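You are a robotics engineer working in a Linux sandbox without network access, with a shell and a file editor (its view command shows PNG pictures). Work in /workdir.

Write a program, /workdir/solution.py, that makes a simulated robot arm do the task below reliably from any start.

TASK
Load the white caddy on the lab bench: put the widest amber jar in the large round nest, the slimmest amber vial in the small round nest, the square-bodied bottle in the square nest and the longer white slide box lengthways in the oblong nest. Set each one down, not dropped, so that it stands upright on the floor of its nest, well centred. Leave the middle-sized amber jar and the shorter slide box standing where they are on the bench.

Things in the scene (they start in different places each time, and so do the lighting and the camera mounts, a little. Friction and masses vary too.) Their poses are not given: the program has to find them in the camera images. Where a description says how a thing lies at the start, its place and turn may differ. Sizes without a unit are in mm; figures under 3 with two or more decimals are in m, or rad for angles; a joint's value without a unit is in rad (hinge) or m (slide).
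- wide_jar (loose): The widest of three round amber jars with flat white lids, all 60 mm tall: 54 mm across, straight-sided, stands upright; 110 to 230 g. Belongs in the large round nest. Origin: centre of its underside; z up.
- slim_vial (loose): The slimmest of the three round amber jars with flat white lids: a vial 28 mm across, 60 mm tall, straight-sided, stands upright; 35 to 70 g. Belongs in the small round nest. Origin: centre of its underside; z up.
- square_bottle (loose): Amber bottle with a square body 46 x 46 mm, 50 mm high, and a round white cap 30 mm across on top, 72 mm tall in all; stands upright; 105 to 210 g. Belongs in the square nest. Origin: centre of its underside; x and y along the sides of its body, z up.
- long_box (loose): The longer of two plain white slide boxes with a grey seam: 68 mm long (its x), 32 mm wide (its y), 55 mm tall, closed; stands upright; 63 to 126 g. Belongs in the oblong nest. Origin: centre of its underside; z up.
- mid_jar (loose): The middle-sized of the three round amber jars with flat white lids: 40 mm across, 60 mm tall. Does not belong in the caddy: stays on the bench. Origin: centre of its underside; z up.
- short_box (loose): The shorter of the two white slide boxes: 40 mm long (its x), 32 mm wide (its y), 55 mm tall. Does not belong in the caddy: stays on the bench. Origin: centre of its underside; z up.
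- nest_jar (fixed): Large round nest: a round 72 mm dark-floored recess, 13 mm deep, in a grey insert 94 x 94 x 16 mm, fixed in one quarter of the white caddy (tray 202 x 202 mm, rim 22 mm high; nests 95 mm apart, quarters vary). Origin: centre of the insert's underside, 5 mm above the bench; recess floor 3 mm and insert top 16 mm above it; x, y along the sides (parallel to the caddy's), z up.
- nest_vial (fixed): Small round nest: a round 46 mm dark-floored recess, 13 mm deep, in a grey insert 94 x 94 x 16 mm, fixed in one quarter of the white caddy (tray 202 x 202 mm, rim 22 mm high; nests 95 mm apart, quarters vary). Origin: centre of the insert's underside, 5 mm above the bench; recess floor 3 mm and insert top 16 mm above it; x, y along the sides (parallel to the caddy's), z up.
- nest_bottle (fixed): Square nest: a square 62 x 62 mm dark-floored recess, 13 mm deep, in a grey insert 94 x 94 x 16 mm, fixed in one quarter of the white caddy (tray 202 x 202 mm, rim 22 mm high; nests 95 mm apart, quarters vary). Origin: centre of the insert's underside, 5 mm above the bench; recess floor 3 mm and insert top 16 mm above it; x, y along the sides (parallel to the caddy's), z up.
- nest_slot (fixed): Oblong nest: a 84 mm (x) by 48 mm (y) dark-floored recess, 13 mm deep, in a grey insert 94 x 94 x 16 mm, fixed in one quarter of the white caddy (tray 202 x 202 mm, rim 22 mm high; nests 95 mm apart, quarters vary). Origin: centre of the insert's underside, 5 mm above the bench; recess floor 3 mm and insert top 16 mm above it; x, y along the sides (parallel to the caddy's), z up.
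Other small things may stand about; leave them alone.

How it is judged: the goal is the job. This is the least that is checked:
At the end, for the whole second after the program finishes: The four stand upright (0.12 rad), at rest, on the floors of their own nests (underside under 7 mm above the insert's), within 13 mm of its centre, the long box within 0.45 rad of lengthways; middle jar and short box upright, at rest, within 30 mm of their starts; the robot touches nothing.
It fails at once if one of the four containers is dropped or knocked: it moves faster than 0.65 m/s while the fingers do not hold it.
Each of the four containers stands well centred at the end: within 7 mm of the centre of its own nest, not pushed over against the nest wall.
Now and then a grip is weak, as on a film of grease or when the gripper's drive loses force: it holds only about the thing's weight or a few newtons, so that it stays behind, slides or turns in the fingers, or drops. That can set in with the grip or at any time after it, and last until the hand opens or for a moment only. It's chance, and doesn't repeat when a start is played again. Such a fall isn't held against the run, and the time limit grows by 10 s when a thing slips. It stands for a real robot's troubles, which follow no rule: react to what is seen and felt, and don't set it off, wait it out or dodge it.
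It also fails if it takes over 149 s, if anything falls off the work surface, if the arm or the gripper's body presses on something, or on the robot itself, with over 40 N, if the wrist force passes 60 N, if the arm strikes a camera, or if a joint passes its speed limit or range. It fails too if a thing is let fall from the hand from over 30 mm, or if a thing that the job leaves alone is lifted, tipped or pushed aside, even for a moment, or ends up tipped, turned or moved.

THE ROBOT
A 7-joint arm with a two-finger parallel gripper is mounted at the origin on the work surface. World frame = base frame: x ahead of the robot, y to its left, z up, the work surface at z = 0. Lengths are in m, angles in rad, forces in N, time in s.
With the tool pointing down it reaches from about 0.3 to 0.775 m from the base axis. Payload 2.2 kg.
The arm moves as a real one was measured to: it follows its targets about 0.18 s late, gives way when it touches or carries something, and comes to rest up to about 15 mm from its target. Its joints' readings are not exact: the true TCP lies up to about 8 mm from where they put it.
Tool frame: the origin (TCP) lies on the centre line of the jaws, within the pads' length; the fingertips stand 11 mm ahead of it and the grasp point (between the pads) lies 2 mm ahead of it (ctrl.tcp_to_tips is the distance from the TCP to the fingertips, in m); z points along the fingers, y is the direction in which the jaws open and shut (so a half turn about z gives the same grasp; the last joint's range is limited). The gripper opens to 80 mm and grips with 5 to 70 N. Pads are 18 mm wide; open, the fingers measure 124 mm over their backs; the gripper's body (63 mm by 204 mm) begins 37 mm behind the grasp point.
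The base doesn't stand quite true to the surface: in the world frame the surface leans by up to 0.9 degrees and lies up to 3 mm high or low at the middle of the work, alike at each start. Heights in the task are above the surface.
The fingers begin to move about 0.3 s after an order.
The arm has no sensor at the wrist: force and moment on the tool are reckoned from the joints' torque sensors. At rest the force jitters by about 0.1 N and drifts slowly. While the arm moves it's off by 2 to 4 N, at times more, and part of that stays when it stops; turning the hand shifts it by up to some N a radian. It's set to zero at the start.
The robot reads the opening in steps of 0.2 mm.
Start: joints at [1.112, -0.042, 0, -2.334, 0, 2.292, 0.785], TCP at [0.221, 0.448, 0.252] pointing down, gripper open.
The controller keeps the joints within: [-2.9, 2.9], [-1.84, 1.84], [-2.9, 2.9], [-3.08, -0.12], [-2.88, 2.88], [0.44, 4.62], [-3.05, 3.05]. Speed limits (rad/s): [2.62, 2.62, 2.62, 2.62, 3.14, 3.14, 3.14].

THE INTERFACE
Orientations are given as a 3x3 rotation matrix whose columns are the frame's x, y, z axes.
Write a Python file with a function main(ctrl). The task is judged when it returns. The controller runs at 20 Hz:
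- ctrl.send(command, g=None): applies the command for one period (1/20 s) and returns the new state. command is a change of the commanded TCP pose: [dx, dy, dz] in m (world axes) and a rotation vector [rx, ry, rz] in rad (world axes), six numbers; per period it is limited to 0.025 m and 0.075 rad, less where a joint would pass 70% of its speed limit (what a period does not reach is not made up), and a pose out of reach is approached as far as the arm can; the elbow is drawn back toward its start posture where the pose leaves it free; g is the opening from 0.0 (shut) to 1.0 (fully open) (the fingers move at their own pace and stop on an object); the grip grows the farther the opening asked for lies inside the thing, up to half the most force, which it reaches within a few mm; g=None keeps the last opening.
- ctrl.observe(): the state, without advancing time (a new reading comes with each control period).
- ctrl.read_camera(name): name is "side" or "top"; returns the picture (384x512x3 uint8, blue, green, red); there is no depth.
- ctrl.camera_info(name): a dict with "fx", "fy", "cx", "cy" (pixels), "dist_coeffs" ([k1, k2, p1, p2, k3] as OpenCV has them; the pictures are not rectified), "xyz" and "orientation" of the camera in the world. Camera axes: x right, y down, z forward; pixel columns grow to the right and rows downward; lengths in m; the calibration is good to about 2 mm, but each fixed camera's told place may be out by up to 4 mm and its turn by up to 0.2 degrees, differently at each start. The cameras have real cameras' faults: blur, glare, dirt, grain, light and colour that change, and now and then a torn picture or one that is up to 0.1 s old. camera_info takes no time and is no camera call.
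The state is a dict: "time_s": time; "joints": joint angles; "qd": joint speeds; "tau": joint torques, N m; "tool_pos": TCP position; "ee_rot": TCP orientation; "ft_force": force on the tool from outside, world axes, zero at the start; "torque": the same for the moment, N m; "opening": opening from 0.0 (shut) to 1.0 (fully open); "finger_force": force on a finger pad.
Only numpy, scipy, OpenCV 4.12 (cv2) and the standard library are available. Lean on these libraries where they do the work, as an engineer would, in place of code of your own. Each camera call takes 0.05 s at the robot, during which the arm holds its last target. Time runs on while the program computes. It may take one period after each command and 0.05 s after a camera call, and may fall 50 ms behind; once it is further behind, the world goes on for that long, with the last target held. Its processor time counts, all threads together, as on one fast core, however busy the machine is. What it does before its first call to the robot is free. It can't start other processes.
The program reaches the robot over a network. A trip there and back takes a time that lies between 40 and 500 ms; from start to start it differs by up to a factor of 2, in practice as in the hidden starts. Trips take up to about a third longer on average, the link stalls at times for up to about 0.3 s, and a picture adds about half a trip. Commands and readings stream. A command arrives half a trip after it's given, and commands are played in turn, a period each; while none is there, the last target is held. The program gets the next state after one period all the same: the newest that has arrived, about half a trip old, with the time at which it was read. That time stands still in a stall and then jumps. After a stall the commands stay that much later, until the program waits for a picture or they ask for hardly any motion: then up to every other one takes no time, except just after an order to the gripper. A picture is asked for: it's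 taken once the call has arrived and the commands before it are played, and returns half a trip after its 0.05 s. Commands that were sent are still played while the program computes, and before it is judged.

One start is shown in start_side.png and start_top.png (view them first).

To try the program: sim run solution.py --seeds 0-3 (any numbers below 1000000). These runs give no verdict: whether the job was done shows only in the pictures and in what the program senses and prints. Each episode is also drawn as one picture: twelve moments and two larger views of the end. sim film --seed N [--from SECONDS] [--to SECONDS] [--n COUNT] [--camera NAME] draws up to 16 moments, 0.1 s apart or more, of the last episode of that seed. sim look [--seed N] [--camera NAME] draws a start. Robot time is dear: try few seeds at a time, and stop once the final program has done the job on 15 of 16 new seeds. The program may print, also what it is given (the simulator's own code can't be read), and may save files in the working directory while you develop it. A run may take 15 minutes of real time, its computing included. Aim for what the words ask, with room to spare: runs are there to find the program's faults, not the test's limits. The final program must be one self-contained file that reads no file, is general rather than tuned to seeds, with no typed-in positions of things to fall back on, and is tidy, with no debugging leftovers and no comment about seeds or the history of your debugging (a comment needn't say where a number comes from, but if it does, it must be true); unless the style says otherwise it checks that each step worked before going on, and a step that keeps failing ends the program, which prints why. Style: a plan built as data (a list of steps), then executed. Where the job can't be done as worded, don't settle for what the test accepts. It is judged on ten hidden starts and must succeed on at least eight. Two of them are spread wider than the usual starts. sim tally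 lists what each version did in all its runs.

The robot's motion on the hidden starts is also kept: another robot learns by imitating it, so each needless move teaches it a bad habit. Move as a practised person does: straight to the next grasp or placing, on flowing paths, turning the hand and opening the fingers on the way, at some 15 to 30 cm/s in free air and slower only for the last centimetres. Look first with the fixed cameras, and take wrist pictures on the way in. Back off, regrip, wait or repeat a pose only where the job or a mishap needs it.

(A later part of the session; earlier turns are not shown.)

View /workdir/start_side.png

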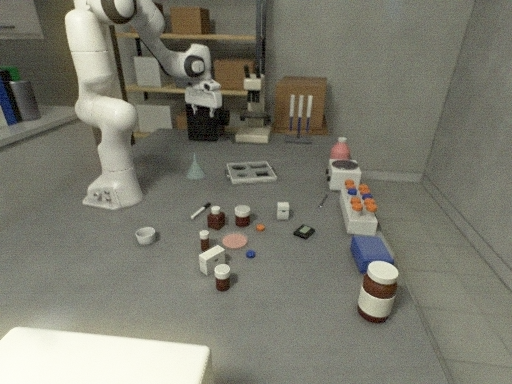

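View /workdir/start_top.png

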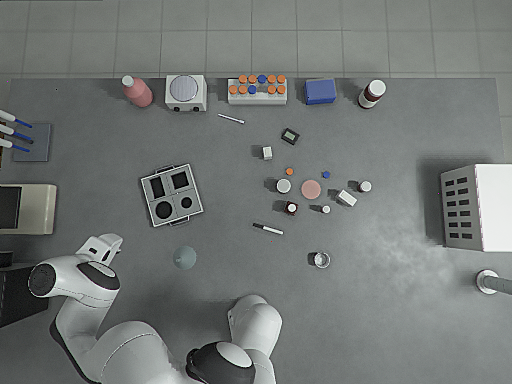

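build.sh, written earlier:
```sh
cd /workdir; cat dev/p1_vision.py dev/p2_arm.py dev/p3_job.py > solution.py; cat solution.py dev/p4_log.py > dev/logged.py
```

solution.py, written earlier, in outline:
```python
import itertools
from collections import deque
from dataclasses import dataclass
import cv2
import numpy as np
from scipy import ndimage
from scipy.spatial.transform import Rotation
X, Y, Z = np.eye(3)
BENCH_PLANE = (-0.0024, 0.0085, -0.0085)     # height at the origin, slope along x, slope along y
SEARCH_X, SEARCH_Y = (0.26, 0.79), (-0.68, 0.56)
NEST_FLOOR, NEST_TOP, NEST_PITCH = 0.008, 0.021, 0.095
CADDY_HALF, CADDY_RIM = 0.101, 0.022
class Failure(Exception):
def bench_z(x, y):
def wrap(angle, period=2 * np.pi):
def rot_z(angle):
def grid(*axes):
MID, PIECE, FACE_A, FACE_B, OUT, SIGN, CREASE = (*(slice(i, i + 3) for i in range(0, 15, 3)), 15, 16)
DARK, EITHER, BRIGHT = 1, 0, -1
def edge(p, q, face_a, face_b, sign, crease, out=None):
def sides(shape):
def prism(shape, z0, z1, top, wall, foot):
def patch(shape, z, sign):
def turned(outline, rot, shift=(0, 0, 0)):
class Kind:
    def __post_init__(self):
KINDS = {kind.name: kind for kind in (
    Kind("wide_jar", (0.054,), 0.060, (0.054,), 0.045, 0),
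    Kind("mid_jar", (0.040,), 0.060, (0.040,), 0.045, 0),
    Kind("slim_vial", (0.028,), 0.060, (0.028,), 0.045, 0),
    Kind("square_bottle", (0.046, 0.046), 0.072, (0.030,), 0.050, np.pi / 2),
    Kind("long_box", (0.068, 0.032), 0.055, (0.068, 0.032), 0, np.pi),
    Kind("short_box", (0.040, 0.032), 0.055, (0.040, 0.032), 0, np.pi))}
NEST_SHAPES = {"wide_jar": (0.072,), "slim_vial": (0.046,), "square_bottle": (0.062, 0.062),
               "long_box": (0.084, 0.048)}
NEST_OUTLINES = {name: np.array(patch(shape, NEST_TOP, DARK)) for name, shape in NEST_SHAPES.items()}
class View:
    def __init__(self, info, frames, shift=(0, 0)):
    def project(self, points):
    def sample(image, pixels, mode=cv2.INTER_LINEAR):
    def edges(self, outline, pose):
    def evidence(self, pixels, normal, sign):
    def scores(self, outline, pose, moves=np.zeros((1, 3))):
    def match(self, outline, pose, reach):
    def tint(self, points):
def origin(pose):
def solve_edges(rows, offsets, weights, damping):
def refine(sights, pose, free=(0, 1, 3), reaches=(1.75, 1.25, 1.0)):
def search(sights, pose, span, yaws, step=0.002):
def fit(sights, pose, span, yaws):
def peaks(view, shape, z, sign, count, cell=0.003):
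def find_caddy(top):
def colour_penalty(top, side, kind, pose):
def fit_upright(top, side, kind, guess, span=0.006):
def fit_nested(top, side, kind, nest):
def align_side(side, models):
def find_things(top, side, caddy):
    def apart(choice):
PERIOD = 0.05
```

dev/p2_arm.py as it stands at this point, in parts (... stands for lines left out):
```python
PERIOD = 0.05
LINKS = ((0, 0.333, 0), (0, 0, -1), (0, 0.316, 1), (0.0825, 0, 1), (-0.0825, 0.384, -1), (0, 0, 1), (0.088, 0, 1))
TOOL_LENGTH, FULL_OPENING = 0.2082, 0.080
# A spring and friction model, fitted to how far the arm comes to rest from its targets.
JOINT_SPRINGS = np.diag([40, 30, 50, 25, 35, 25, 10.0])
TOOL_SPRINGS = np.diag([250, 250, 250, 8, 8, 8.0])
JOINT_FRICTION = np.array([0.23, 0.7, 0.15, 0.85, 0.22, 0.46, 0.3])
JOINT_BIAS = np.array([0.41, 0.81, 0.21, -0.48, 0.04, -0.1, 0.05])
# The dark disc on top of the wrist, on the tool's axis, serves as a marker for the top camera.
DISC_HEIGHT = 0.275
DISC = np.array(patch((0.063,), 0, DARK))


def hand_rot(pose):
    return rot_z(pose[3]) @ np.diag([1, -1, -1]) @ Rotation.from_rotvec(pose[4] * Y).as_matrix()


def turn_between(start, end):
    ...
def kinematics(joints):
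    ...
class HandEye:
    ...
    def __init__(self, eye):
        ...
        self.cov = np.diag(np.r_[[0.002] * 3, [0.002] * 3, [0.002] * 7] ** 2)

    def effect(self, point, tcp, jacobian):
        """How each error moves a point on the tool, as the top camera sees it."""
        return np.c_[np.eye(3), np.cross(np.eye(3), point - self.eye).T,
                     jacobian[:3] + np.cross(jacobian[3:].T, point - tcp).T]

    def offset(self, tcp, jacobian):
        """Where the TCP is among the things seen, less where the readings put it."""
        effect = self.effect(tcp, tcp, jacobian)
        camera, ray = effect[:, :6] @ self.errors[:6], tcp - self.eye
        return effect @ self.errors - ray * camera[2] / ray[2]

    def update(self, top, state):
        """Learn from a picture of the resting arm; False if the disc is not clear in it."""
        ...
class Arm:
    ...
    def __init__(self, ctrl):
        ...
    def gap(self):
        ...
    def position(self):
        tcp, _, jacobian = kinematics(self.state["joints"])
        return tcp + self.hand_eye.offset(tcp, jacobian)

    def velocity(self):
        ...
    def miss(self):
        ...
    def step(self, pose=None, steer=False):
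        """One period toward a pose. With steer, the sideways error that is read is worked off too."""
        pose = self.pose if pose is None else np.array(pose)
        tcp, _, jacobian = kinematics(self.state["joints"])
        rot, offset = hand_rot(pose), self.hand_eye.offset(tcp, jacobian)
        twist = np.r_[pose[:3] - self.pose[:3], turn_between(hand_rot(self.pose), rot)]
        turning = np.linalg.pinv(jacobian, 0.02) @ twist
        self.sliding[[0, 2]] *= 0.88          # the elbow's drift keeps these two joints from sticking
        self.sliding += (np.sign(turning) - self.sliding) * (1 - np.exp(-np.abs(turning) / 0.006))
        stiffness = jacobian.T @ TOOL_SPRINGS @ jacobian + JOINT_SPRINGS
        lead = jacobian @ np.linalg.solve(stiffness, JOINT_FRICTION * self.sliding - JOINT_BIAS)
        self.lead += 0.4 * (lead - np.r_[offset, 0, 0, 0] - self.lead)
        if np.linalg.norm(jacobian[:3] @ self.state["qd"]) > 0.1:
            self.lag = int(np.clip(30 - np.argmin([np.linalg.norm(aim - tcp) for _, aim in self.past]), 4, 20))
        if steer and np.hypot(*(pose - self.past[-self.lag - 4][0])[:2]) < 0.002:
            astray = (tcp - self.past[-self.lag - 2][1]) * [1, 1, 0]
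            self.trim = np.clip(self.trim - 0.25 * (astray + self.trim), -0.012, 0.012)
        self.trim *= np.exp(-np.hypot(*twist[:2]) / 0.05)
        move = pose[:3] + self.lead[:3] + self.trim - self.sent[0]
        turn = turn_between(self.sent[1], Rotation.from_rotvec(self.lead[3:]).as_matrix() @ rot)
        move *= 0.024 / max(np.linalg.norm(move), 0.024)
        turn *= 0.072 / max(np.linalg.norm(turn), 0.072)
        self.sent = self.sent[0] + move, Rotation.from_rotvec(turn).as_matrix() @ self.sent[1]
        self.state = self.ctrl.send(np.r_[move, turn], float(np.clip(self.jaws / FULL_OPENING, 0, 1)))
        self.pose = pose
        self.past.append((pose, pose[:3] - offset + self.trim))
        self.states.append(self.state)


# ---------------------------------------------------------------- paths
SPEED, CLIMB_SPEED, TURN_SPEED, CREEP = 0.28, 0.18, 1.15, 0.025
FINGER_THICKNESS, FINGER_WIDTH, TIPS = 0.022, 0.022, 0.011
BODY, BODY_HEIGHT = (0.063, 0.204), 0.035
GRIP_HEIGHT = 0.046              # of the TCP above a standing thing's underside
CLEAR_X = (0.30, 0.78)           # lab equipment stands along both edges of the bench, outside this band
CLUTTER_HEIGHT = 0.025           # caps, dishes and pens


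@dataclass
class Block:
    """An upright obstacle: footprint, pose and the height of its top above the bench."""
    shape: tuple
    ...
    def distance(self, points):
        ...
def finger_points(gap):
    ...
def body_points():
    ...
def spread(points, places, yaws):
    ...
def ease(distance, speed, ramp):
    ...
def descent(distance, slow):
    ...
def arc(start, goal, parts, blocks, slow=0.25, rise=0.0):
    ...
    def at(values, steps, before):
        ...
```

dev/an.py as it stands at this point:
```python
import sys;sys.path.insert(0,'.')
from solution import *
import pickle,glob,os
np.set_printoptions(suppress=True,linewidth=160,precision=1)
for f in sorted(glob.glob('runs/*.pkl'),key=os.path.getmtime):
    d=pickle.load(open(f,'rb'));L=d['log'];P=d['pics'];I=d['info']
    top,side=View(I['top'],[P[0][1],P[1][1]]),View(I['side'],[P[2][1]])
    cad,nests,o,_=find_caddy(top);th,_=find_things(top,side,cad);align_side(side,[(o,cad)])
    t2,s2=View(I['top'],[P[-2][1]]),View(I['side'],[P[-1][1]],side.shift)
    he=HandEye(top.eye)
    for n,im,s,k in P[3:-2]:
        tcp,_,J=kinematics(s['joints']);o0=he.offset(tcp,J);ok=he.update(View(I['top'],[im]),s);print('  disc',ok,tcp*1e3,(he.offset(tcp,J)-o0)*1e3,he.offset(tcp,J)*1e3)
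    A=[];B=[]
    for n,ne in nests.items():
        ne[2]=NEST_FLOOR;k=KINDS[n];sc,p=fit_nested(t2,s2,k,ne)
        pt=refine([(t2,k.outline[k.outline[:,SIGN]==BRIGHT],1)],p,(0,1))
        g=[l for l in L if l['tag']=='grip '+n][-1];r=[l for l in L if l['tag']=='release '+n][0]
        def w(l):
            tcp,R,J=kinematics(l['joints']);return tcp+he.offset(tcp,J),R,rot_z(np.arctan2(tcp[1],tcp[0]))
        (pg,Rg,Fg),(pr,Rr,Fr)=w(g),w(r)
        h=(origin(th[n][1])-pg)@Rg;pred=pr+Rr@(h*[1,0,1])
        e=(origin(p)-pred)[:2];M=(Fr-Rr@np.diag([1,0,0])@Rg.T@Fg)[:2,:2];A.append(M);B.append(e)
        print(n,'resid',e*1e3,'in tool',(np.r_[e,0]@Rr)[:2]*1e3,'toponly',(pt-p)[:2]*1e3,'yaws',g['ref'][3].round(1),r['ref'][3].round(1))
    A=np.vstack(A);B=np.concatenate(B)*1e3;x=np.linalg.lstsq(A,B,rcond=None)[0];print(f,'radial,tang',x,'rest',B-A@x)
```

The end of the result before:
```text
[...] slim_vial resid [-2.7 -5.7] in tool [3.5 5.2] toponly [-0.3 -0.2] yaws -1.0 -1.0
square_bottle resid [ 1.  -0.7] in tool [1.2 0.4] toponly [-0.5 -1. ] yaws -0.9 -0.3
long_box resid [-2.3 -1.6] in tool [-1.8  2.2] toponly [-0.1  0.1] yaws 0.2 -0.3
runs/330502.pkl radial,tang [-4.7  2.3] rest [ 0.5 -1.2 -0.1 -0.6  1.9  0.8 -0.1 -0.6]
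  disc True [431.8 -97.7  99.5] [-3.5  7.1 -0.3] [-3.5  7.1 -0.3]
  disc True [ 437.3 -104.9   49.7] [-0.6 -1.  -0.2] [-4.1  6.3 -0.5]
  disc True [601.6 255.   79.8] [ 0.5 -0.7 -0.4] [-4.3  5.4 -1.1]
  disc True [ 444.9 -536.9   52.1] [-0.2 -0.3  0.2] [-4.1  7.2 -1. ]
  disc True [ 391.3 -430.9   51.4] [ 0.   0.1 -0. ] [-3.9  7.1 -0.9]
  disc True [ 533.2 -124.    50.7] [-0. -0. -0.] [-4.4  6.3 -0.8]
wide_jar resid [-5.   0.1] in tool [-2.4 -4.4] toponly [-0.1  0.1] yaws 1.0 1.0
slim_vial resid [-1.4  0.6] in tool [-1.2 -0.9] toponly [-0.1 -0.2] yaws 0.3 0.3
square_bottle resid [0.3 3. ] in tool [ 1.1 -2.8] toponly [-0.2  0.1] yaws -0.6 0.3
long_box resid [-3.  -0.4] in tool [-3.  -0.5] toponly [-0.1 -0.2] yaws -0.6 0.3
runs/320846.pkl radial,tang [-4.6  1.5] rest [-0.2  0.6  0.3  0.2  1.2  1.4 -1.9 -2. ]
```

```bash
cd /workdir; python3 - <<'E'
p='dev/p2_arm.py';s=open(p).read()
s=s.replace("DISC_HEIGHT = 0.275\n","DISC_HEIGHT = 0.275\nDISC_TO_TCP = np.array([-0.0049, -0.0018, 0])     # what is left sideways, in the wrist's frame; measured\n")
s=s.replace('''    def offset(self, tcp, jacobian):
        """Where the TCP is among the things seen, less where the readings put it."""
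''','''    def offset(self, joints):
        """Where the TCP is among the things seen, less where the readings put it."""
        tcp, rot, jacobian = kinematics(joints)
''').replace("- ray * camera[2] / ray[2]","- ray * camera[2] / ray[2] + rot @ rot_z(np.pi / 4 - joints[6]) @ DISC_TO_TCP")
s=s.replace('''        tcp, _, jacobian = kinematics(self.state["joints"])
        return tcp + self.hand_eye.offset(tcp, jacobian)''','''        return self.state["tool_pos"] + self.hand_eye.offset(self.state["joints"])''').replace("self.hand_eye.offset(tcp, jacobian)",'self.hand_eye.offset(self.state["joints"])')
a=s.index('def arc(')
s=s[:a]+'''def route(start, goal, bow, parts, blocks):
    """Poses of the way across, bowed to one side, and the height that the TCP needs at each."""
    change = goal - start
    length = np.hypot(*change[:2])
    u = ease(max(np.hypot(length, 2.4 * bow), np.hypot(*change[3:]) * SPEED / TURN_SPEED), SPEED, 0.6)[:, None]
    poses = start + u * change
    poses[:, :2] += bow * 4 * u * (1 - u) * np.array([-change[1], change[0]]) / max(length, 1e-6)
    needed = np.zeros(len(poses))
    for points, depth, room in parts:
        points = spread(points, poses, poses[:, 3])
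        outside = ((points[..., 0] < CLEAR_X[0]) | (points[..., 0] > CLEAR_X[1])).any(1)
        tops = np.where(outside, EQUIPMENT_HEIGHT, CLUTTER_HEIGHT)
        for block in blocks:
            tops = np.maximum(tops, block.top * (block.distance(points).min(1) < 0.02))
        needed = np.maximum(needed, tops + depth + room + bench_z(poses[:, 0], poses[:, 1]))
    needed[np.hypot(*(poses - start)[:, :2].T) + 0.05 * np.abs(poses[:, 3] - start[3]) < 0.001] = 0
    return poses, needed


def arc(start, goal, parts, blocks, slow=0.25):
    """Poses of one flowing move up, across and down that keeps the hand's parts over the blocks.

    parts are (points in the hand's plan view, depth below the TCP, room to keep beneath).
    """
    ends = np.hypot(*start[:2]), np.hypot(*goal[:2])
    routes = []
    for bow in np.hypot(*(goal - start)[:2]) * np.array([0, 0.06, -0.06, 0.12, -0.12, 0.19, -0.19]):
        poses, needed = route(start, goal, bow, parts, blocks)
        radius = np.hypot(poses[:, 0], poses[:, 1])
        strain = max(0, min(RADII[0], *ends) - radius.min()) + max(0, radius.max() - max(RADII[1], *ends))
        routes.append((needed.mean() + needed.max() + 0.5 * abs(bow) + 5 * strain, poses, needed))
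    _, across, needed = min(routes, key=lambda option: option[0])
    peak = max(needed.max() + 0.004, start[2], goal[2])
    up = start[2] + (peak - start[2]) * ease(peak - start[2], CLIMB_SPEED, 0.3)
    down = (peak - goal[2]) * descent(peak - goal[2], slow)
    if peak == start[2] and len(down) < len(across):
        down = np.interp(np.linspace(0, 1, len(across)), np.linspace(0, 1, len(down)), down)

    def at(values, ticks, before):
        return np.concatenate([[before], values])[np.clip(ticks + 1, 0, len(values))]

    ticks = np.arange(len(across))
    wait = next(k for k in itertools.count() if (at(up, ticks + k, start[2]) >= needed).all())
    sink = next(k for k in itertools.count(max(0, wait + len(across) - len(down)))
                if (at(up, ticks + wait, start[2]) - at(down, ticks + wait - k, 0) >= needed).all())
    ticks = np.arange(max(len(up), wait + len(across), sink + len(down)))
    poses = at(across, ticks - wait, start)
    poses[:, 2] = at(up, ticks, start[2]) - at(down, ticks - sink, 0)
    return poses
'''
s=s.replace("CLUTTER_HEIGHT = 0.025           # caps, dishes and pens","CLUTTER_HEIGHT = 0.022           # caps, dishes and pens\nEQUIPMENT_HEIGHT = 0.1\nRADII = (0.40, 0.74)             # between these distances from its base the arm moves with ease")
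open(p,'w').write(s)
p='dev/an.py';s=open(p).read()
s=s.replace("he.offset(tcp,J),R","he.offset(l['joints']),R").replace("he.offset(tcp,J)","he.offset(s['joints'])").replace(";print('  disc',ok,",";ok or print('  disc',ok,")
s=s.replace("    top,side=","    if L[-1]['tag'][:4]!='with' or sum(p[0]=='side' for p in P)!=2: continue\n    top,side=")
open(p,'w').write(s)
E
mkdir -p old; mv runs/* old/; sh dev/build.sh; sim run dev/logged.py --seeds 4-11 | grep -v drawn
```

```text
seed 4: ran (41.99 s, 0.93 s of it while the program computed)
  peaks (forces smoothed over 0.04 s; joint_speed as a share of its limit): {'wrist_N': 12.76, 'joint_speed': 0.48}
  printed:
    log 321463
    grip wide_jar [  0.1   1.4 -46.4] 0.0531 35 7.2583 9
    put wide_jar 0 15 [-0.7 -0.2 -1. ] 0.0531 7
    grip slim_vial [ -0.8   1.5 -45.7] 0.0273 35 15.8 6
    put slim_vial 9 16 [ 0.5 -0.7 -1.1] 0.0273 7
    grip long_box [ -0.9   0.3 -46.9] 0.0317 35 24.2667 7
    put long_box 5 13 [0.4 0.4 0.2] 0.0317 6
    grip square_bottle [ -1.   -0.5 -46. ] 0.0455 35 32.4583 8
    put square_bottle 5 20 [ 0.9 -0.7 -1.1] 0.0455 11
    END wide_jar 0.7 [0.  0.8] 0.0
    END slim_vial 0.67 [ 0.9 -0.2] 0.0
    END square_bottle 0.6 [2.  0.3] -0.01
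    END long_box 0.61 [-1.4 -0.1] -0.01
seed 5: ran (44.43 s, 0.57 s of it while the program computed)
  peaks (forces smoothed over 0.04 s; joint_speed as a share of its limit): {'wrist_N': 12.76, 'joint_speed': 0.45}
  printed:
    log 329818
    grip square_bottle [  1.4   0.8 -45.6] 0.0458 35 7.8333 8
    put square_bottle 0 16 [-1.  -0.5 -1.5] 0.0458 7
    grip wide_jar [ -0.8   2.7 -46.8] 0.0531 35 18.3083 10
    put wide_jar 2 14 [ 1.6  0.8 -0.7] 0.0531 6
    grip slim_vial [ -0.7   1.4 -45.8] 0.0273 35 26.9417 7
    put slim_vial 0 16 [ 0.4  0.  -1.2] 0.0273 7
    grip long_box [  0.6   1.2 -45.4] 0.0317 35 35.425 7
    put long_box 4 20 [ 1.3 -0.4 -1.1] 0.0317 11
    END wide_jar 0.55 [ 1.4 -0. ] 0.0
    END slim_vial 0.59 [0.6 0.5] 0.0
    END square_bottle 0.45 [-1.  -1.5] 0.13
    END long_box 0.35 [-0.   0.1] 0.0
seed 6: ran (58.97 s, 1.38 s of it while the program computed)
  peaks (forces smoothed over 0.04 s; joint_speed as a share of its limit): {'wrist_N': 12.68, 'joint_speed': 0.41}
  printed:
    log 357861
    grip slim_vial [  0.8   1.  -45.5] 0.0273 35 7.5333 7
    slim_vial slipped out of the fingers 8.2833
    refound 0.5532740558217736 [ 0.00479033 -0.00240529  0.          0.        ]
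    grip slim_vial [ -0.6   1.4 -46.1] 0.0273 35 14.5583 9
    put slim_vial 0 21 [ 0.8 -0.5 -2.3] 0.0273 11
    grip wide_jar [ -0.4   0.6 -46.6] 0.0531 35 25.125 10
    put wide_jar 3 15 [ 0.2  0.  -0.3] 0.0531 8
    grip long_box [ -1.1   1.6 -46.2] 0.0317 35 33.05 9
    put long_box 0 13 [ 0.4  0.6 -0.2] 0.0317 6
    grip square_bottle [  1.2   0.7 -45. ] 0.0455 35 42.2 7
    square_bottle slipped out of the fingers 42.85
    refound 0.5666158239184126 [0.00124924 0.00379607 0.         0.07461716]
    grip square_bottle [  3.    0.2 -45.3] 0.0458 35 50.1417 7
    put square_bottle 0 17 [ 1.  -0.2 -1.8] 0.0458 7
    END wide_jar 0.68 [0.2 0.2] 0.0
    END slim_vial 0.64 [ 0.7 -2.1] 0.0
    END square_bottle 0.6 [-1.1 -1.1] 0.1
    END long_box 0.55 [0.4 1.2] -0.03
    WEAK 21 (7.725, 'carry slim_vial', 8.3) (42.8, 'carry square_bottle', 3.4)
seed 7: ran (50.98 s, 1.42 s of it while the program computed)
  peaks (forces smoothed over 0.04 s; joint_speed as a share of its limit): {'wrist_N': 5.97, 'joint_speed': 0.48}
  printed:
    log 318254
    grip long_box [ -1.    1.4 -46.8] 0.0317 35 6.5667 6
    long_box slipped out of the fingers 7.2667
    refound 0.5605299097216387 [ 0.00492038 -0.00178785  0.         -0.02627099]
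    grip long_box [ -1.    0.  -47.6] 0.0319 34 13.4583 12
    put long_box 0 16 [-0.5  0.2 -0.9] 0.0317 7
    grip slim_vial [ -1.6  -0.3 -46. ] 0.027 35 22.8417 5
    put slim_vial 0 15 [ 0.7 -0.4 -1.4] 0.027 6
    grip square_bottle [ -0.7   1.  -46.7] 0.0465 34 32.9667 8
    put square_bottle 0 13 [ 0.2 -0.1 -0.1] 0.0465 6
    grip wide_jar [ -1.1  -0.4 -45.4] 0.0531 35 41.7417 6
    put wide_jar 3 18 [ 0.7 -0.1 -0.4] 0.0531 10
    END wide_jar 0.64 [-0.5  0.9] 0.0
    END slim_vial 0.62 [ 0.1 -0.2] 0.0
    END square_bottle 0.58 [ 0.6 -1.9] 0.03
    END long_box 0.5 [ 0.  -0.1] -0.03
    WEAK 9 (6.7667, 'carry long_box', 6.4) (7.1667, 'carry long_box', 4.8)
seed 8: ran (45.46 s, 1.13 s of it while the program computed)
  peaks (forces smoothed over 0.04 s; joint_speed as a share of its limit): {'wrist_N': 12.61, 'joint_speed': 0.32}
  printed:
    log 351843
    grip slim_vial [ -0.7   1.3 -46.6] 0.0273 35 7.6 11
    put slim_vial 0 15 [-0.6 -0.9  0. ] 0.0273 8
    grip long_box [ -0.2  -1.5 -45.5] 0.0317 35 17.35 8
    put long_box 3 27 [ 1.5 -0.3 -4.8] 0.0317 9
    grip square_bottle [ -1.6   0.3 -47.4] 0.0458 35 26.375 11
    put square_bottle 5 16 [ 2.3  0.5 -0.8] 0.0458 8
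    grip wide_jar [ -1.6   0.9 -45.2] 0.0531 35 35.7083 9
    put wide_jar 0 19 [ 1.3 -0.  -2.7] 0.0531 8
    END wide_jar 0.63 [ 0.9 -1.4] 0.0
    END slim_vial 0.64 [-1.3  0.1] 0.0
    END square_bottle 0.66 [1.4 1.5] 0.24
    END long_box 0.66 [0.7 0.7] -0.05
    WEAK 72 (18.0, 'carry long_box', 12.8) (21.5583, 'carry long_box', 10.2)
seed 9: ran (46.14 s, 1.12 s of it while the program computed)
  peaks (forces smoothed over 0.04 s; joint_speed as a share of its limit): {'wrist_N': 11.84, 'joint_speed': 0.24}
  printed:
    log 328882
    grip wide_jar [ -0.6  -0.1 -47.6] 0.0531 35 7.2583 7
    put wide_jar 0 16 [-0.7 -0.8 -1.2] 0.0531 7
    grip long_box [ -1.6  -0.2 -48.1] 0.0317 35 16.7 8
    put long_box 1 14 [ 0.6 -0.5  0.4] 0.0317 7
    grip slim_vial [ -1.8   0.1 -46.1] 0.0273 35 26.3083 8
    put slim_vial 0 15 [ 0.5 -0.2 -0.5] 0.0273 7
    grip square_bottle [ -1.3   0.7 -46.2] 0.0465 34 36.0083 8
    put square_bottle 2 19 [ 1.1 -0.2 -1.5] 0.0465 10
    END wide_jar 0.63 [2.1 2. ] 0.0
    END slim_vial 0.56 [0.2 2.3] 0.0
    END square_bottle 0.39 [-0.2 -0.2] -0.1
    END long_box 0.46 [4.7 1.7] 0.01
seed 10: ran (39.38 s, 0.59 s of it while the program computed)
  peaks (forces smoothed over 0.04 s; joint_speed as a share of its limit): {'wrist_N': 8.23, 'joint_speed': 0.41}
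  printed:
    log 356395
    grip slim_vial [ -0.2   1.9 -47.1] 0.0273 35 6.0833 6
    put slim_vial 0 14 [ 0.3  0.3 -0.9] 0.0273 6
    grip long_box [ -1.5   0.5 -46.5] 0.0317 35 14.0667 6
    put long_box 5 9 [0.7 0.6 2.6] 0.0317 6
    grip wide_jar [ -1.1  -0.6 -45.7] 0.0531 35 21.5167 6
    put wide_jar 0 15 [ 1.8  0.7 -1. ] 0.0531 6
    grip square_bottle [ -1.7   0.3 -46. ] 0.0458 34 30.7 8
    put square_bottle 2 19 [ 0.1 -0.3 -2.5] 0.0455 8
    END wide_jar 0.38 [2.4 1.1] 0.0
    END slim_vial 0.42 [1.6 1.1] 0.0
    END square_bottle 0.63 [0.7 1.7] 0.12
    END long_box 0.56 [-0.2  0.9] -0.03
    WEAK 2 (14.4833, 'carry long_box', 8.4) (14.525, 'carry long_box', 6.6)
seed 11: ran (47.68 s, 0.82 s of it while the program computed)
  peaks (forces smoothed over 0.04 s; joint_speed as a share of its limit): {'wrist_N': 11.67, 'joint_speed': 0.4}
  printed:
    log 327794
    grip slim_vial [ -0.3   0.2 -45.1] 0.0273 35 8.0917 10
    put slim_vial 0 16 [ 0.4  0.1 -0.2] 0.027 8
    grip square_bottle [  1.3   0.3 -45.4] 0.046 34 19.1917 11
    put square_bottle 8 15 [ 0.9  0.2 -0.3] 0.0455 7
    grip long_box [  0.8   1.1 -46. ] 0.0317 35 28.75 8
    put long_box 0 16 [ 0.8 -0.3 -1.1] 0.0317 7
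    grip wide_jar [  1.1   0.2 -45.2] 0.0531 35 38.2833 7
    put wide_jar 0 13 [ 0.8 -0.6  1.2] 0.0531 8
    END wide_jar 0.51 [-1.1  1.8] 0.0
    END slim_vial 0.66 [-2.2  0.5] 0.0
    END square_bottle 0.6 [-2.3 -1.8] 0.17
    END long_box 0.43 [1.3 0.5] 0.02
    WEAK 6 (9.8333, 'carry slim_vial', 14.7) (39.4333, 'carry wide_jar', 9.4)
8 run
```

```bash
cd /workdir; cat > dev/weak.py <<'E'
import pickle,sys,numpy as np
for k in sys.argv[1:]:
    L=pickle.load(open('runs/%s.pkl'%k,'rb'))['log'];last=-99
    for i,l in enumerate(L):
        if l['tag'][:5]=='carry' and 0<l['finger_force']<25:
            if i-last>5:
                g=max(j for j in range(i) if L[j]['tag'][:4]=='grip')
                print(k,l['tag'],'ticks after grip',i-g)
                for n,f in(('F',lambda s:s['finger_force']),('gap',lambda s:s['opening']*80),('z',lambda s:(s['tool_pos'][2]-L[g]['tool_pos'][2])*1e3),('zref',lambda s:(s['ref'][2]-L[g]['ref'][2])*1e3),('xy',lambda s:np.hypot(*(s['tool_pos']-L[g]['tool_pos'])[:2])*1e3)):
                    print('  %4s'%n,' '.join('%5.1f'%f(s) for s in L[i-2:i+20]))
            last=i
E
python3 dev/weak.py 357861 318254 351843 356395 327794; OPENBLAS_NUM_THREADS=1 python3 dev/an.py | grep -E "runs|disc|long"
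```

```text
357861 carry slim_vial ticks after grip 4
     F  34.8  35.1   8.3   1.6   1.2   1.2   1.2   1.2   1.2   1.2   1.2   1.2   1.1   0.0   0.0   0.0   0.0   0.0   0.0   0.0   0.0   0.0
   gap  27.3  27.0  27.5  27.8  27.8  27.8  27.8  27.8  27.8  27.8  27.8  27.8  27.5  20.5  17.5  16.6  16.3  16.1  16.1  16.1  16.1  16.1
     z  -0.1  -0.0  -0.0  -0.2  -0.2  -0.1   0.7   2.3   6.2  11.2  17.4  23.1  31.2  37.3  42.2  45.3  46.6  46.8  46.0  44.9  43.8  42.6
  zref   0.6   2.1   5.0   9.4  15.1  21.8  28.5  34.1  38.5  41.4  43.0  43.5  43.5  43.5  43.5  43.5  43.5  43.5  43.5  43.5  43.5  44.2
    xy   0.2   0.3   0.4   0.3   0.3   0.3   0.7   1.3   2.2   2.9   3.6   4.2   4.5   4.4   4.1   4.0   6.1  10.6  16.3  22.7  28.2  35.7
357861 carry square_bottle ticks after grip 3
     F  34.7  34.7  11.1   4.9   4.2   4.1   4.1   4.1   4.1   4.1   4.1   3.4   0.0   0.0   0.0   0.0   0.0   0.0   0.0   0.0   0.0   0.0
   gap  45.5  45.5  45.8  45.8  45.8  45.8  45.8  45.8  45.8  45.8  45.8  45.0  38.0  35.3  34.6  34.3  34.1  34.1  34.1  34.1  34.1  34.1
     z   0.0   0.0   0.0   0.0   0.0   0.1   0.3   1.4   3.9   8.1  13.0  21.9  31.0  40.9  50.9  57.5  69.3  76.2  80.7  83.2  84.1  83.8
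  zref   0.0   0.6   2.5   5.9  10.9  17.5  25.3  33.8  42.2  50.6  59.1  66.9  73.5  78.5  78.5  78.5  78.5  78.5  78.5  78.5  79.2  81.1
    xy   0.0   0.0   0.1   0.1   0.1   0.2   0.3   0.7   1.5   2.2   2.7   3.5   4.0   4.2   4.3   4.9   8.8  14.0  21.0  28.8  36.1  42.3
318254 carry long_box ticks after grip 4
     F  34.5  26.2   6.4   5.0   4.8   4.8   4.8   4.8   4.8   4.8   4.8   0.0   0.0   0.0   0.0   0.0   0.0   0.0   0.0   0.0   0.0   0.0
   gap  31.7  31.7  31.7  31.7  31.9  31.9  31.9  31.9  31.7  31.7  31.7  28.0  22.4  20.7  20.2  20.2  20.0  20.0  20.0  20.0  20.0  20.0
     z  -0.0   0.0  -0.1  -0.1  -0.1   0.4   1.7   4.3   7.6  14.0  20.5  26.2  34.0  39.8  44.2  46.7  48.5  48.6  48.5  48.4  48.3  48.3
  zref   0.6   2.2   5.2   9.7  15.5  22.4  29.3  35.1  39.6  42.6  44.2  44.8  44.8  44.8  44.8  44.8  44.8  44.8  44.8  44.8  45.5  47.4
    xy   0.2   0.3   0.3   0.4   0.6   1.0   1.5   1.9   2.2   3.1   3.9   4.5   5.2   5.6   5.9   6.5   8.9  12.5  17.3  22.7  27.9  31.5
351843 carry long_box ticks after grip 13
     F  35.0  35.0  12.8  10.4  10.2  10.2  10.2  10.2  10.2  10.2  10.2  10.2  10.2  10.2  10.2  10.2  10.2  10.2  10.2  10.2  10.2  10.2
   gap  31.7  31.7  31.7  31.7  31.7  31.7  31.7  31.7  31.7  31.7  31.7  31.7  31.7  31.7  31.7  31.7  31.7  31.7  31.7  31.7  31.7  31.7
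     z   3.8   5.3   8.5  12.7  17.2  24.4  31.7  36.4  40.2  43.7  44.9  45.1  44.3  43.1  41.5  40.5  39.5  38.8  38.6  38.7  39.2  39.8
  zref  41.4  43.0  43.5  43.5  43.5  43.5  43.5  43.5  43.5  43.5  43.5  43.5  43.5  43.5  43.5  43.5  43.5  43.5  43.5  43.5  43.5  43.5
    xy   2.2   2.6   2.9   3.2   3.5   4.0   4.2   3.9   3.4   3.3   6.3   9.7  18.7  27.0  38.3  47.4  59.3  72.2  86.0  97.9 114.8 129.3
356395 carry long_box ticks after grip 8
     F  34.6  34.6   8.4   6.6  35.0  35.0  35.0  35.0  35.0  35.0  35.0  35.0  35.0  35.0  35.0  35.0  35.0  35.0  35.0  35.0  35.0  35.0
   gap  31.7  31.7  31.7  31.7  31.7  31.7  31.7  31.7  31.7  31.7  31.7  31.7  31.7  31.7  31.7  31.7  31.7  31.7  31.7  31.7  31.7  31.7
     z   0.0   0.1   1.2   3.0   7.2  12.4  18.8  25.7  32.3  38.0  42.2  44.0  45.6  45.5  44.4  43.1  41.6  40.2  39.0  38.2  37.8  37.7
  zref  15.4  22.3  29.1  34.9  39.4  42.4  44.0  44.5  44.5  44.5  44.5  44.5  44.5  44.5  44.5  44.5  44.5  44.5  44.5  44.5  44.5  44.5
    xy   0.1   0.2   0.7   1.3   2.0   2.6   3.2   3.7   3.8   3.4   2.6   1.5   2.3   5.4  10.6  16.0  22.5  29.8  37.8  46.5  55.5  64.7
327794 carry slim_vial ticks after grip 35
     F  34.9  34.9  14.7   5.2  35.0  35.0  35.0  35.0  35.0  35.0  35.0  35.0  35.0  35.0  35.0  35.0  35.0  35.0  35.0  35.0  35.0  35.0
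   gap  27.3  27.3  27.5  27.8  27.0  27.0  27.0  27.0  27.0  27.0  27.0  27.0  27.0  27.0  27.0  27.0  27.0  27.0  27.0  27.0  27.0  27.0
     z  78.1  78.4  78.8  79.2  79.4  79.5  79.6  79.7  79.8  79.9  80.0  80.1  80.3  80.5  80.6  80.8  80.9  81.1  81.2  81.4  81.6  81.7
  zref  80.9  80.9  80.9  80.9  80.9  80.9  80.9  80.9  80.9  80.9  80.9  80.9  80.9  80.9  80.9  80.9  80.9  80.9  80.9  80.9  80.9  80.9
    xy 207.1 219.0 235.6 252.3 266.7 281.0 290.6 307.3 321.6 335.9 350.2 364.4 378.6 395.2 409.3 423.4 437.5 451.6 463.3 477.4 493.7 507.7
327794 carry wide_jar ticks after grip 22
     F  34.9  34.9  11.1   9.5   9.4   9.4  35.0  35.0  35.0  35.0  35.0  35.0  35.0  35.0  35.0  35.0  35.0  35.0  35.0  35.0  35.0  35.0
   gap  53.1  53.1  53.3  53.3  53.3  53.3  53.1  53.1  53.1  53.1  53.1  53.1  53.1  53.1  53.1  53.1  53.1  53.1  53.1  53.1  53.1  53.1
     z  79.8  83.1  84.3  84.2  84.1  84.1  81.1  79.7  79.2  79.0  79.0  79.2  79.5  79.7  79.9  80.1  80.2  80.4  80.5  80.7  80.9  81.1
  zref  83.4  83.4  83.4  83.4  83.4  83.4  83.4  83.4  83.4  83.4  83.4  83.4  83.4  83.4  83.4  83.4  83.4  83.4  83.4  83.4  83.4  83.4
    xy  24.4  36.6  50.8  61.9  64.3  64.3 103.6 123.9 135.9 150.7 160.3 171.8 183.7 198.4 209.5 225.9 238.0 252.8 267.6 279.9 299.5 313.9
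long_box resid [-1.5 -0.5] in tool [-1.3  0.9] toponly [-0.2 -0. ] yaws 0.6 -0.3
runs/321463.pkl radial,tang [0.8 0.3] rest [ 0.3  0.7 -0.1 -0.1  1.3  0.6 -1.5 -1.1]
long_box resid [-1.5  0.9] in tool [1.6 0.7] toponly [-0.3  0.1] yaws 2.4 3.0
runs/329818.pkl radial,tang [0.3 0.5] rest [ 0.3 -1.2  0.5 -0.  -0.1 -0.5 -1.5  0.4]
  disc False [ 409.3 -157.3   51.7] [0. 0. 0.] [ 2.2  5.7 -1.2]
long_box resid [3.9 2.8] in tool [ 4.4 -2. ] toponly [0.3 0. ] yaws -0.2 0.2
runs/328882.pkl radial,tang [3.1 0.8] rest [ 0.1  1.7 -0.4  1.5 -0.7 -1.2  4.6  1.4]
long_box resid [-1.1  1.3] in tool [-0.8 -1.5] toponly [0.3 0. ] yaws -0.8 0.2
runs/351843.pkl radial,tang [0.3 0.7] rest [ 0.2 -1.3  0.8  0.6 -0.1  0.4 -1.3  0.5]
long_box resid [-0.9  0.4] in tool [-0.9 -0.2] toponly [-0.1 -0. ] yaws 1.0 -0.2
runs/356395.pkl radial,tang [1.4 0.2] rest [ 1.2 -0.6  0.7  0.7  0.6  1.1 -1.2 -0.3]
long_box resid [0.4 1. ] in tool [-0.1  1.1] toponly [ 0.3 -0.1] yaws 2.3 2.8
runs/327794.pkl radial,tang [-0.2  2.8] rest [ 0.2  0.7  0.8  0.9 -0.5 -1.8  0.2 -0.3]
```

```bash
cd /workdir; cat > dev/tear.py <<'E'
import sys;sys.path.insert(0,'.')
from solution import *
import pickle,glob,os
def hp(im):
    g=cv2.GaussianBlur(im.mean(2).astype('f4'),(0,0),.8);return g-cv2.GaussianBlur(g,(0,0),3)
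def tears(a,b):
    a,b=hp(a),hp(b);o=[]
    for y in range(0,384,16):
        c=[(a[y:y+16,30:-30]*np.roll(b,s,1)[y:y+16,30:-30]).sum() for s in range(-25,26)];o.append(int(np.argmax(c))-25)
    return o
n=0
for f in glob.glob('data/*.pkl'):
    d=pickle.load(open(f,'rb'))
    for c in('top','side'):
        for i in(1,2):
            o=tears(d[c][0],d[c][i]);n+=1
            if any(o):print(f,c,i,o)
for f in glob.glob('runs/*.pkl')+glob.glob('old/*.pkl'):
    P=pickle.load(open(f,'rb'))['pics']
    for i,p in enumerate(P):
        o=tears(P[0 if p[0]=='top' else 2][1],p[1]);n+=1
        if np.count_nonzero(o[:20])>1:print(f,p[0],i,o)
print(n)
# nest bias against the rim
for f in glob.glob('data/*.pkl'):
    d=pickle.load(open(f,'rb'));top=View(d['info']['top'],d['top']);cad,ne,o,_=find_caddy(top)
    p=refine([(top,np.array(patch((.202,.202),.022,BRIGHT)),1)],cad);print(((p-cad)*1e3).round(1),end=' ')
d=pickle.load(open('runs/328882.pkl','rb'));P=d['pics']
cv2.imwrite('dev/z.png',np.vstack([np.hstack([cv2.resize(P[i][1][120:260,130:400],None,fx=3,fy=3,interpolation=cv2.INTER_CUBIC) for i in r]) for r in((0,1),(2,6),(-2,-1))]))
E
python3 dev/tear.py
```

View /workdir/dev/z.png

```text
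data/c14_4870.pkl top 1 [-14, 0, 0, 0, 0, 0, 0, 0, 0, 0, 0, 0, 0, 0, 0, 0, 0, 0, 0, 0, 0, 0, 0, 0]
data/c14_4870.pkl top 2 [-14, 0, 0, 0, 0, 0, 0, 0, 0, 0, 0, 0, 0, 0, 0, 0, 0, 0, 0, 0, 0, 0, 0, 0]
data/c12_3774.pkl side 1 [0, 0, 0, 0, 0, 0, 0, 0, 0, 0, 0, 0, 0, 0, 0, 0, 0, 0, 0, 0, 0, 0, 1, 0]
runs/318254.pkl top 3 [0, 0, 0, 0, 0, 0, 0, 0, 0, 0, 0, 0, 0, 0, 0, 0, -1, -1, 0, 22, -12, -18, -22, -18]
runs/318254.pkl top 4 [0, 0, 0, 0, 0, 0, 0, 0, 0, 0, 0, 0, 0, 0, 0, 0, -1, 0, 0, 16, 7, -16, 22, -20]
runs/318254.pkl top 8 [0, 0, 0, 0, 0, 0, 0, 0, 0, 0, 0, 0, 0, 0, 0, 0, -1, 0, 0, 9, 5, -21, 16, -25]
runs/318254.pkl top 11 [0, 0, 0, 0, 0, 0, 0, 0, 0, 0, 0, 0, 0, 0, 0, 0, -1, -1, 0, 0, 8, 7, 8, -17]
runs/321463.pkl top 6 [0, 0, 0, 0, 0, 0, 0, 0, 0, 0, 0, 0, 0, 0, 0, 0, -3, 1, 0, 0, 0, -3, 21, 3]
runs/321463.pkl top 8 [0, 0, 0, 0, 0, 0, 0, 0, 0, 0, 0, 0, 0, 0, 0, 0, -1, 1, 0, 0, 15, 5, 7, 22]
runs/321463.pkl side 10 [1, 0, 0, 0, -1, 0, 0, 0, 0, 0, 0, 0, 0, 0, 0, 0, 0, 0, 0, 0, 0, 0, 0, 0]
runs/327794.pkl top 3 [0, 0, 0, 0, 0, 0, 0, 0, 0, 0, 0, 0, 0, 0, 0, 0, 3, 2, 0, 0, 0, -24, -19, -15]
runs/327794.pkl top 4 [0, 0, 0, 0, 0, 0, 0, 0, 0, 0, 0, 0, 0, 0, 0, 0, -3, 2, 0, 0, 0, 0, 2, 19]
runs/327794.pkl top 6 [0, 0, 0, 0, 0, 0, 0, 0, 0, 25, 0, 0, 0, 0, 0, 0, 1, 2, 0, 0, 0, 4, -17, 20]
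runs/327794.pkl top 8 [0, 0, 0, 0, 0, 0, 0, 0, 0, 0, 0, 0, 0, 0, 0, 0, -1, 2, 0, 0, 0, 4, 5, -16]
runs/328882.pkl top 8 [0, 0, 0, 0, 0, 0, 0, 0, 0, 0, 0, 0, 0, 0, 0, 0, 0, 0, 1, -1, 1, 6, 6, 23]
runs/357861.pkl side 7 [1, 0, 13, 0, 0, 0, 0, 0, 0, 0, 0, 0, 0, 0, 0, 0, -1, 0, 0, 0, 0, 0, 0, 0]
runs/357861.pkl top 8 [0, 0, 0, 0, 0, 0, 0, 0, 0, 0, 0, 0, 0, 0, 0, 0, -1, -1, 0, 0, 0, 13, -3, -8]
runs/357861.pkl top 10 [0, 0, 0, 0, 0, 0, 0, 0, 0, 0, 0, 0, 0, 0, 0, 0, 0, -1, -1, -1, 7, 8, 7, 6]
runs/357861.pkl top 13 [0, 0, 0, 0, 0, 0, 0, 0, 0, 0, 1, 0, 0, 0, 0, 0, 0, -1, 0, 0, 23, 23, 18, 0]
runs/357861.pkl top 14 [0, 0, 0, 0, 0, 0, 0, 0, 0, 0, 1, 0, 0, 0, 0, 0, 0, -1, 0, 0, 23, 23, 19, 1]
runs/357861.pkl side 15 [1, 0, 20, 0, 0, 0, 0, 0, 0, 0, 0, 0, 0, 0, 0, 0, 0, 0, 0, 0, 0, 0, 0, 0]
runs/357861.pkl side 18 [0, 1, -24, 0, 0, 0, 0, 0, 0, 0, 0, 0, 0, 0, 0, 0, 0, 0, 0, 0, 0, 0, 0, 0]
runs/356395.pkl top 7 [0, 0, 0, 0, 0, 0, 0, 0, 0, -21, 0, 0, 0, 0, 0, 0, 0, 0, 0, 1, 5, -21, -15, 23]
old/336028.pkl top 4 [0, 0, 0, 0, 0, 0, 0, 0, 0, 0, 0, 0, 0, 0, 0, 0, -2, 0, 0, 1, 0, -6, 8, 7]
old/336028.pkl top 6 [0, 0, 0, 0, 0, 0, 0, 0, 0, 24, 0, 0, 0, 0, 0, 0, 0, 0, 0, 1, 0, -4, 9, 9]
old/343754.pkl top 3 [0, 0, 0, 0, 0, 0, 0, 0, 0, 0, 0, 0, 0, 0, 0, 0, -1, 0, -8, -14, 0, 13, 19, -7]
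old/343754.pkl top 9 [0, 0, 0, 0, 0, 0, 0, 0, 0, 0, 0, 0, 0, 0, 0, 0, 0, -1, 0, -1, -8, -19, -4, 10]
old/330502.pkl side 10 [-19, 0, 0, 0, 0, 0, 8, 0, 0, 0, 0, 0, 0, 0, 0, 0, 0, 0, 0, 0, 0, 0, 0, 0]
208
[-0.2 -0.4  0.   0.3] [-0.2  0.1  0.  -6.7] [ 0.2  0.2  0.  -2.9] [-0.3  0.2  0.  -2.5] [ 0.2 -0.2  0.   1.1] [ 0.   0.3  0.  -1. ] [-0.2 -0.   0.  -3.2] [-0.  -0.4  0.  -3.6] [ 0.3  0.4  0.  -0.5] [-0.2  0.3  0.  -3.2] [ 0.5 -0.   0.  -8.2] [-0.3 -0.1  0.  -2.1] [ 0.3 -0.2  0.  -1.1] [ 0.4 -0.3  0.  -3.5] [-0.1 -0.6  0.   4. ] [ 0.  -0.6  0.  -1.1]
```

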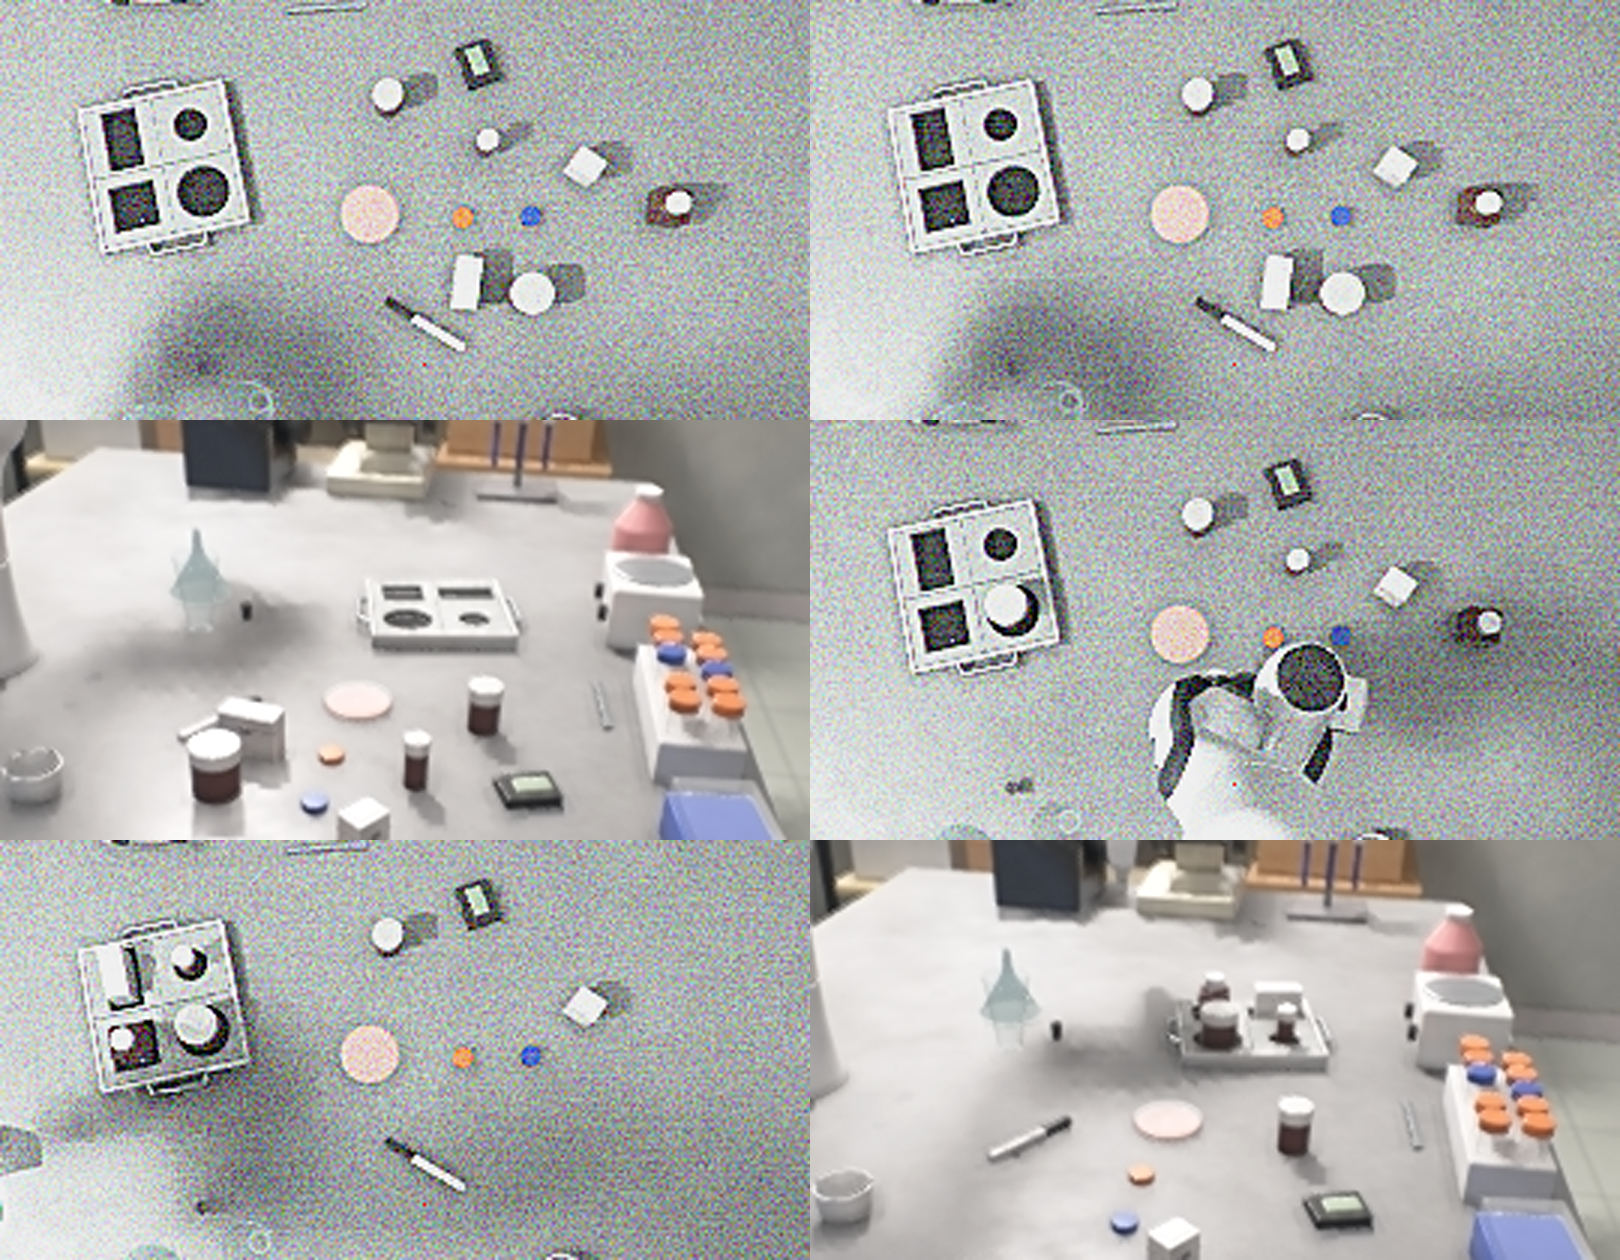

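```bash
cd /workdir; cat > dev/an2.py <<'E'
import sys;sys.path.insert(0,'.')
import solution
from solution import *
import pickle,glob,os
np.set_printoptions(suppress=True,linewidth=160,precision=1)
f0=solution.fit;S=[]
def f1(*a):
    r=f0(*a);S.append((round(float(r[0]),2),((r[1]-a[1])[:2]*1e3).round(1).tolist()));return r
for f in sorted(glob.glob('runs/*.pkl'),key=os.path.getmtime):
    d=pickle.load(open(f,'rb'));L=d['log'];P=d['pics'];I=d['info'];solution.fit=f0
    top,side=View(I['top'],[P[0][1],P[1][1]]),View(I['side'],[P[2][1]])
    cad,nests,o,_=find_caddy(top);th,_=find_things(top,side,cad)
    p=th['long_box'][1];k=KINDS['long_box']
    print(f,'box top-both',(refine([(top,k.outline,1)],p)-p)*1e3,'side-both',(refine([(side,k.outline,1)],p)-p)*1e3)
    solution.fit=f1;S.clear();he=HandEye(top.eye);V=[]
    for n,im,s,i in P[3:-2]:
        if L[i-1]['tag'][:4] in('grip','reac','carr') and n=='top' and s['tool_pos'][2]<.12: V.append((he.update(View(I['top'],[im]),s),(kinematics(s['joints'])[2][:3]@s['qd']*1e3).round().tolist()))
    for a,b in zip(S,V):print('   ',a,b)
E
python3 dev/an2.py
```

```text
runs/321463.pkl box top-both [-0.4 -0.1  0.  -8.6] side-both [ 0.3 -0.2  0.  22.7]
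Traceback (most recent call last):
  File "/workdir/dev/an2.py", line 17, in <module>
    if L[i-1]['tag'][:4] in('grip','reac','carr') and n=='top' and s['tool_pos'][2]<.12: V.append((he.update(View(I['top'],[im]),s),(kinematics(s['joints'])[2][:3]@s['qd']*1e3).round().tolist()))
                                                                                                   ~~~~~~~~~^^^^^^^^^^^^^^^^^^^^^^^
  File "/workdir/solution.py", line 419, in update
    score, pose = fit([(top, outline, 1)], guess - bench_z(*guess[:2]) * Z, 0.016, [0])
                  ~~~^^^^^^^^^^^^^^^^^^^^^^^^^^^^^^^^^^^^^^^^^^^^^^^^^^^^^^^^^^^^^^^^^^
  File "/workdir/dev/an2.py", line 8, in f1
    r=f0(*a);S.append((round(float(r[0]),2),((r[1]-a[1])[:2]*1e3).round(1).tolist()));return r
                                              ~~~~^~~~~
ValueError: operands could not be broadcast together with shapes (4,) (3,)
```

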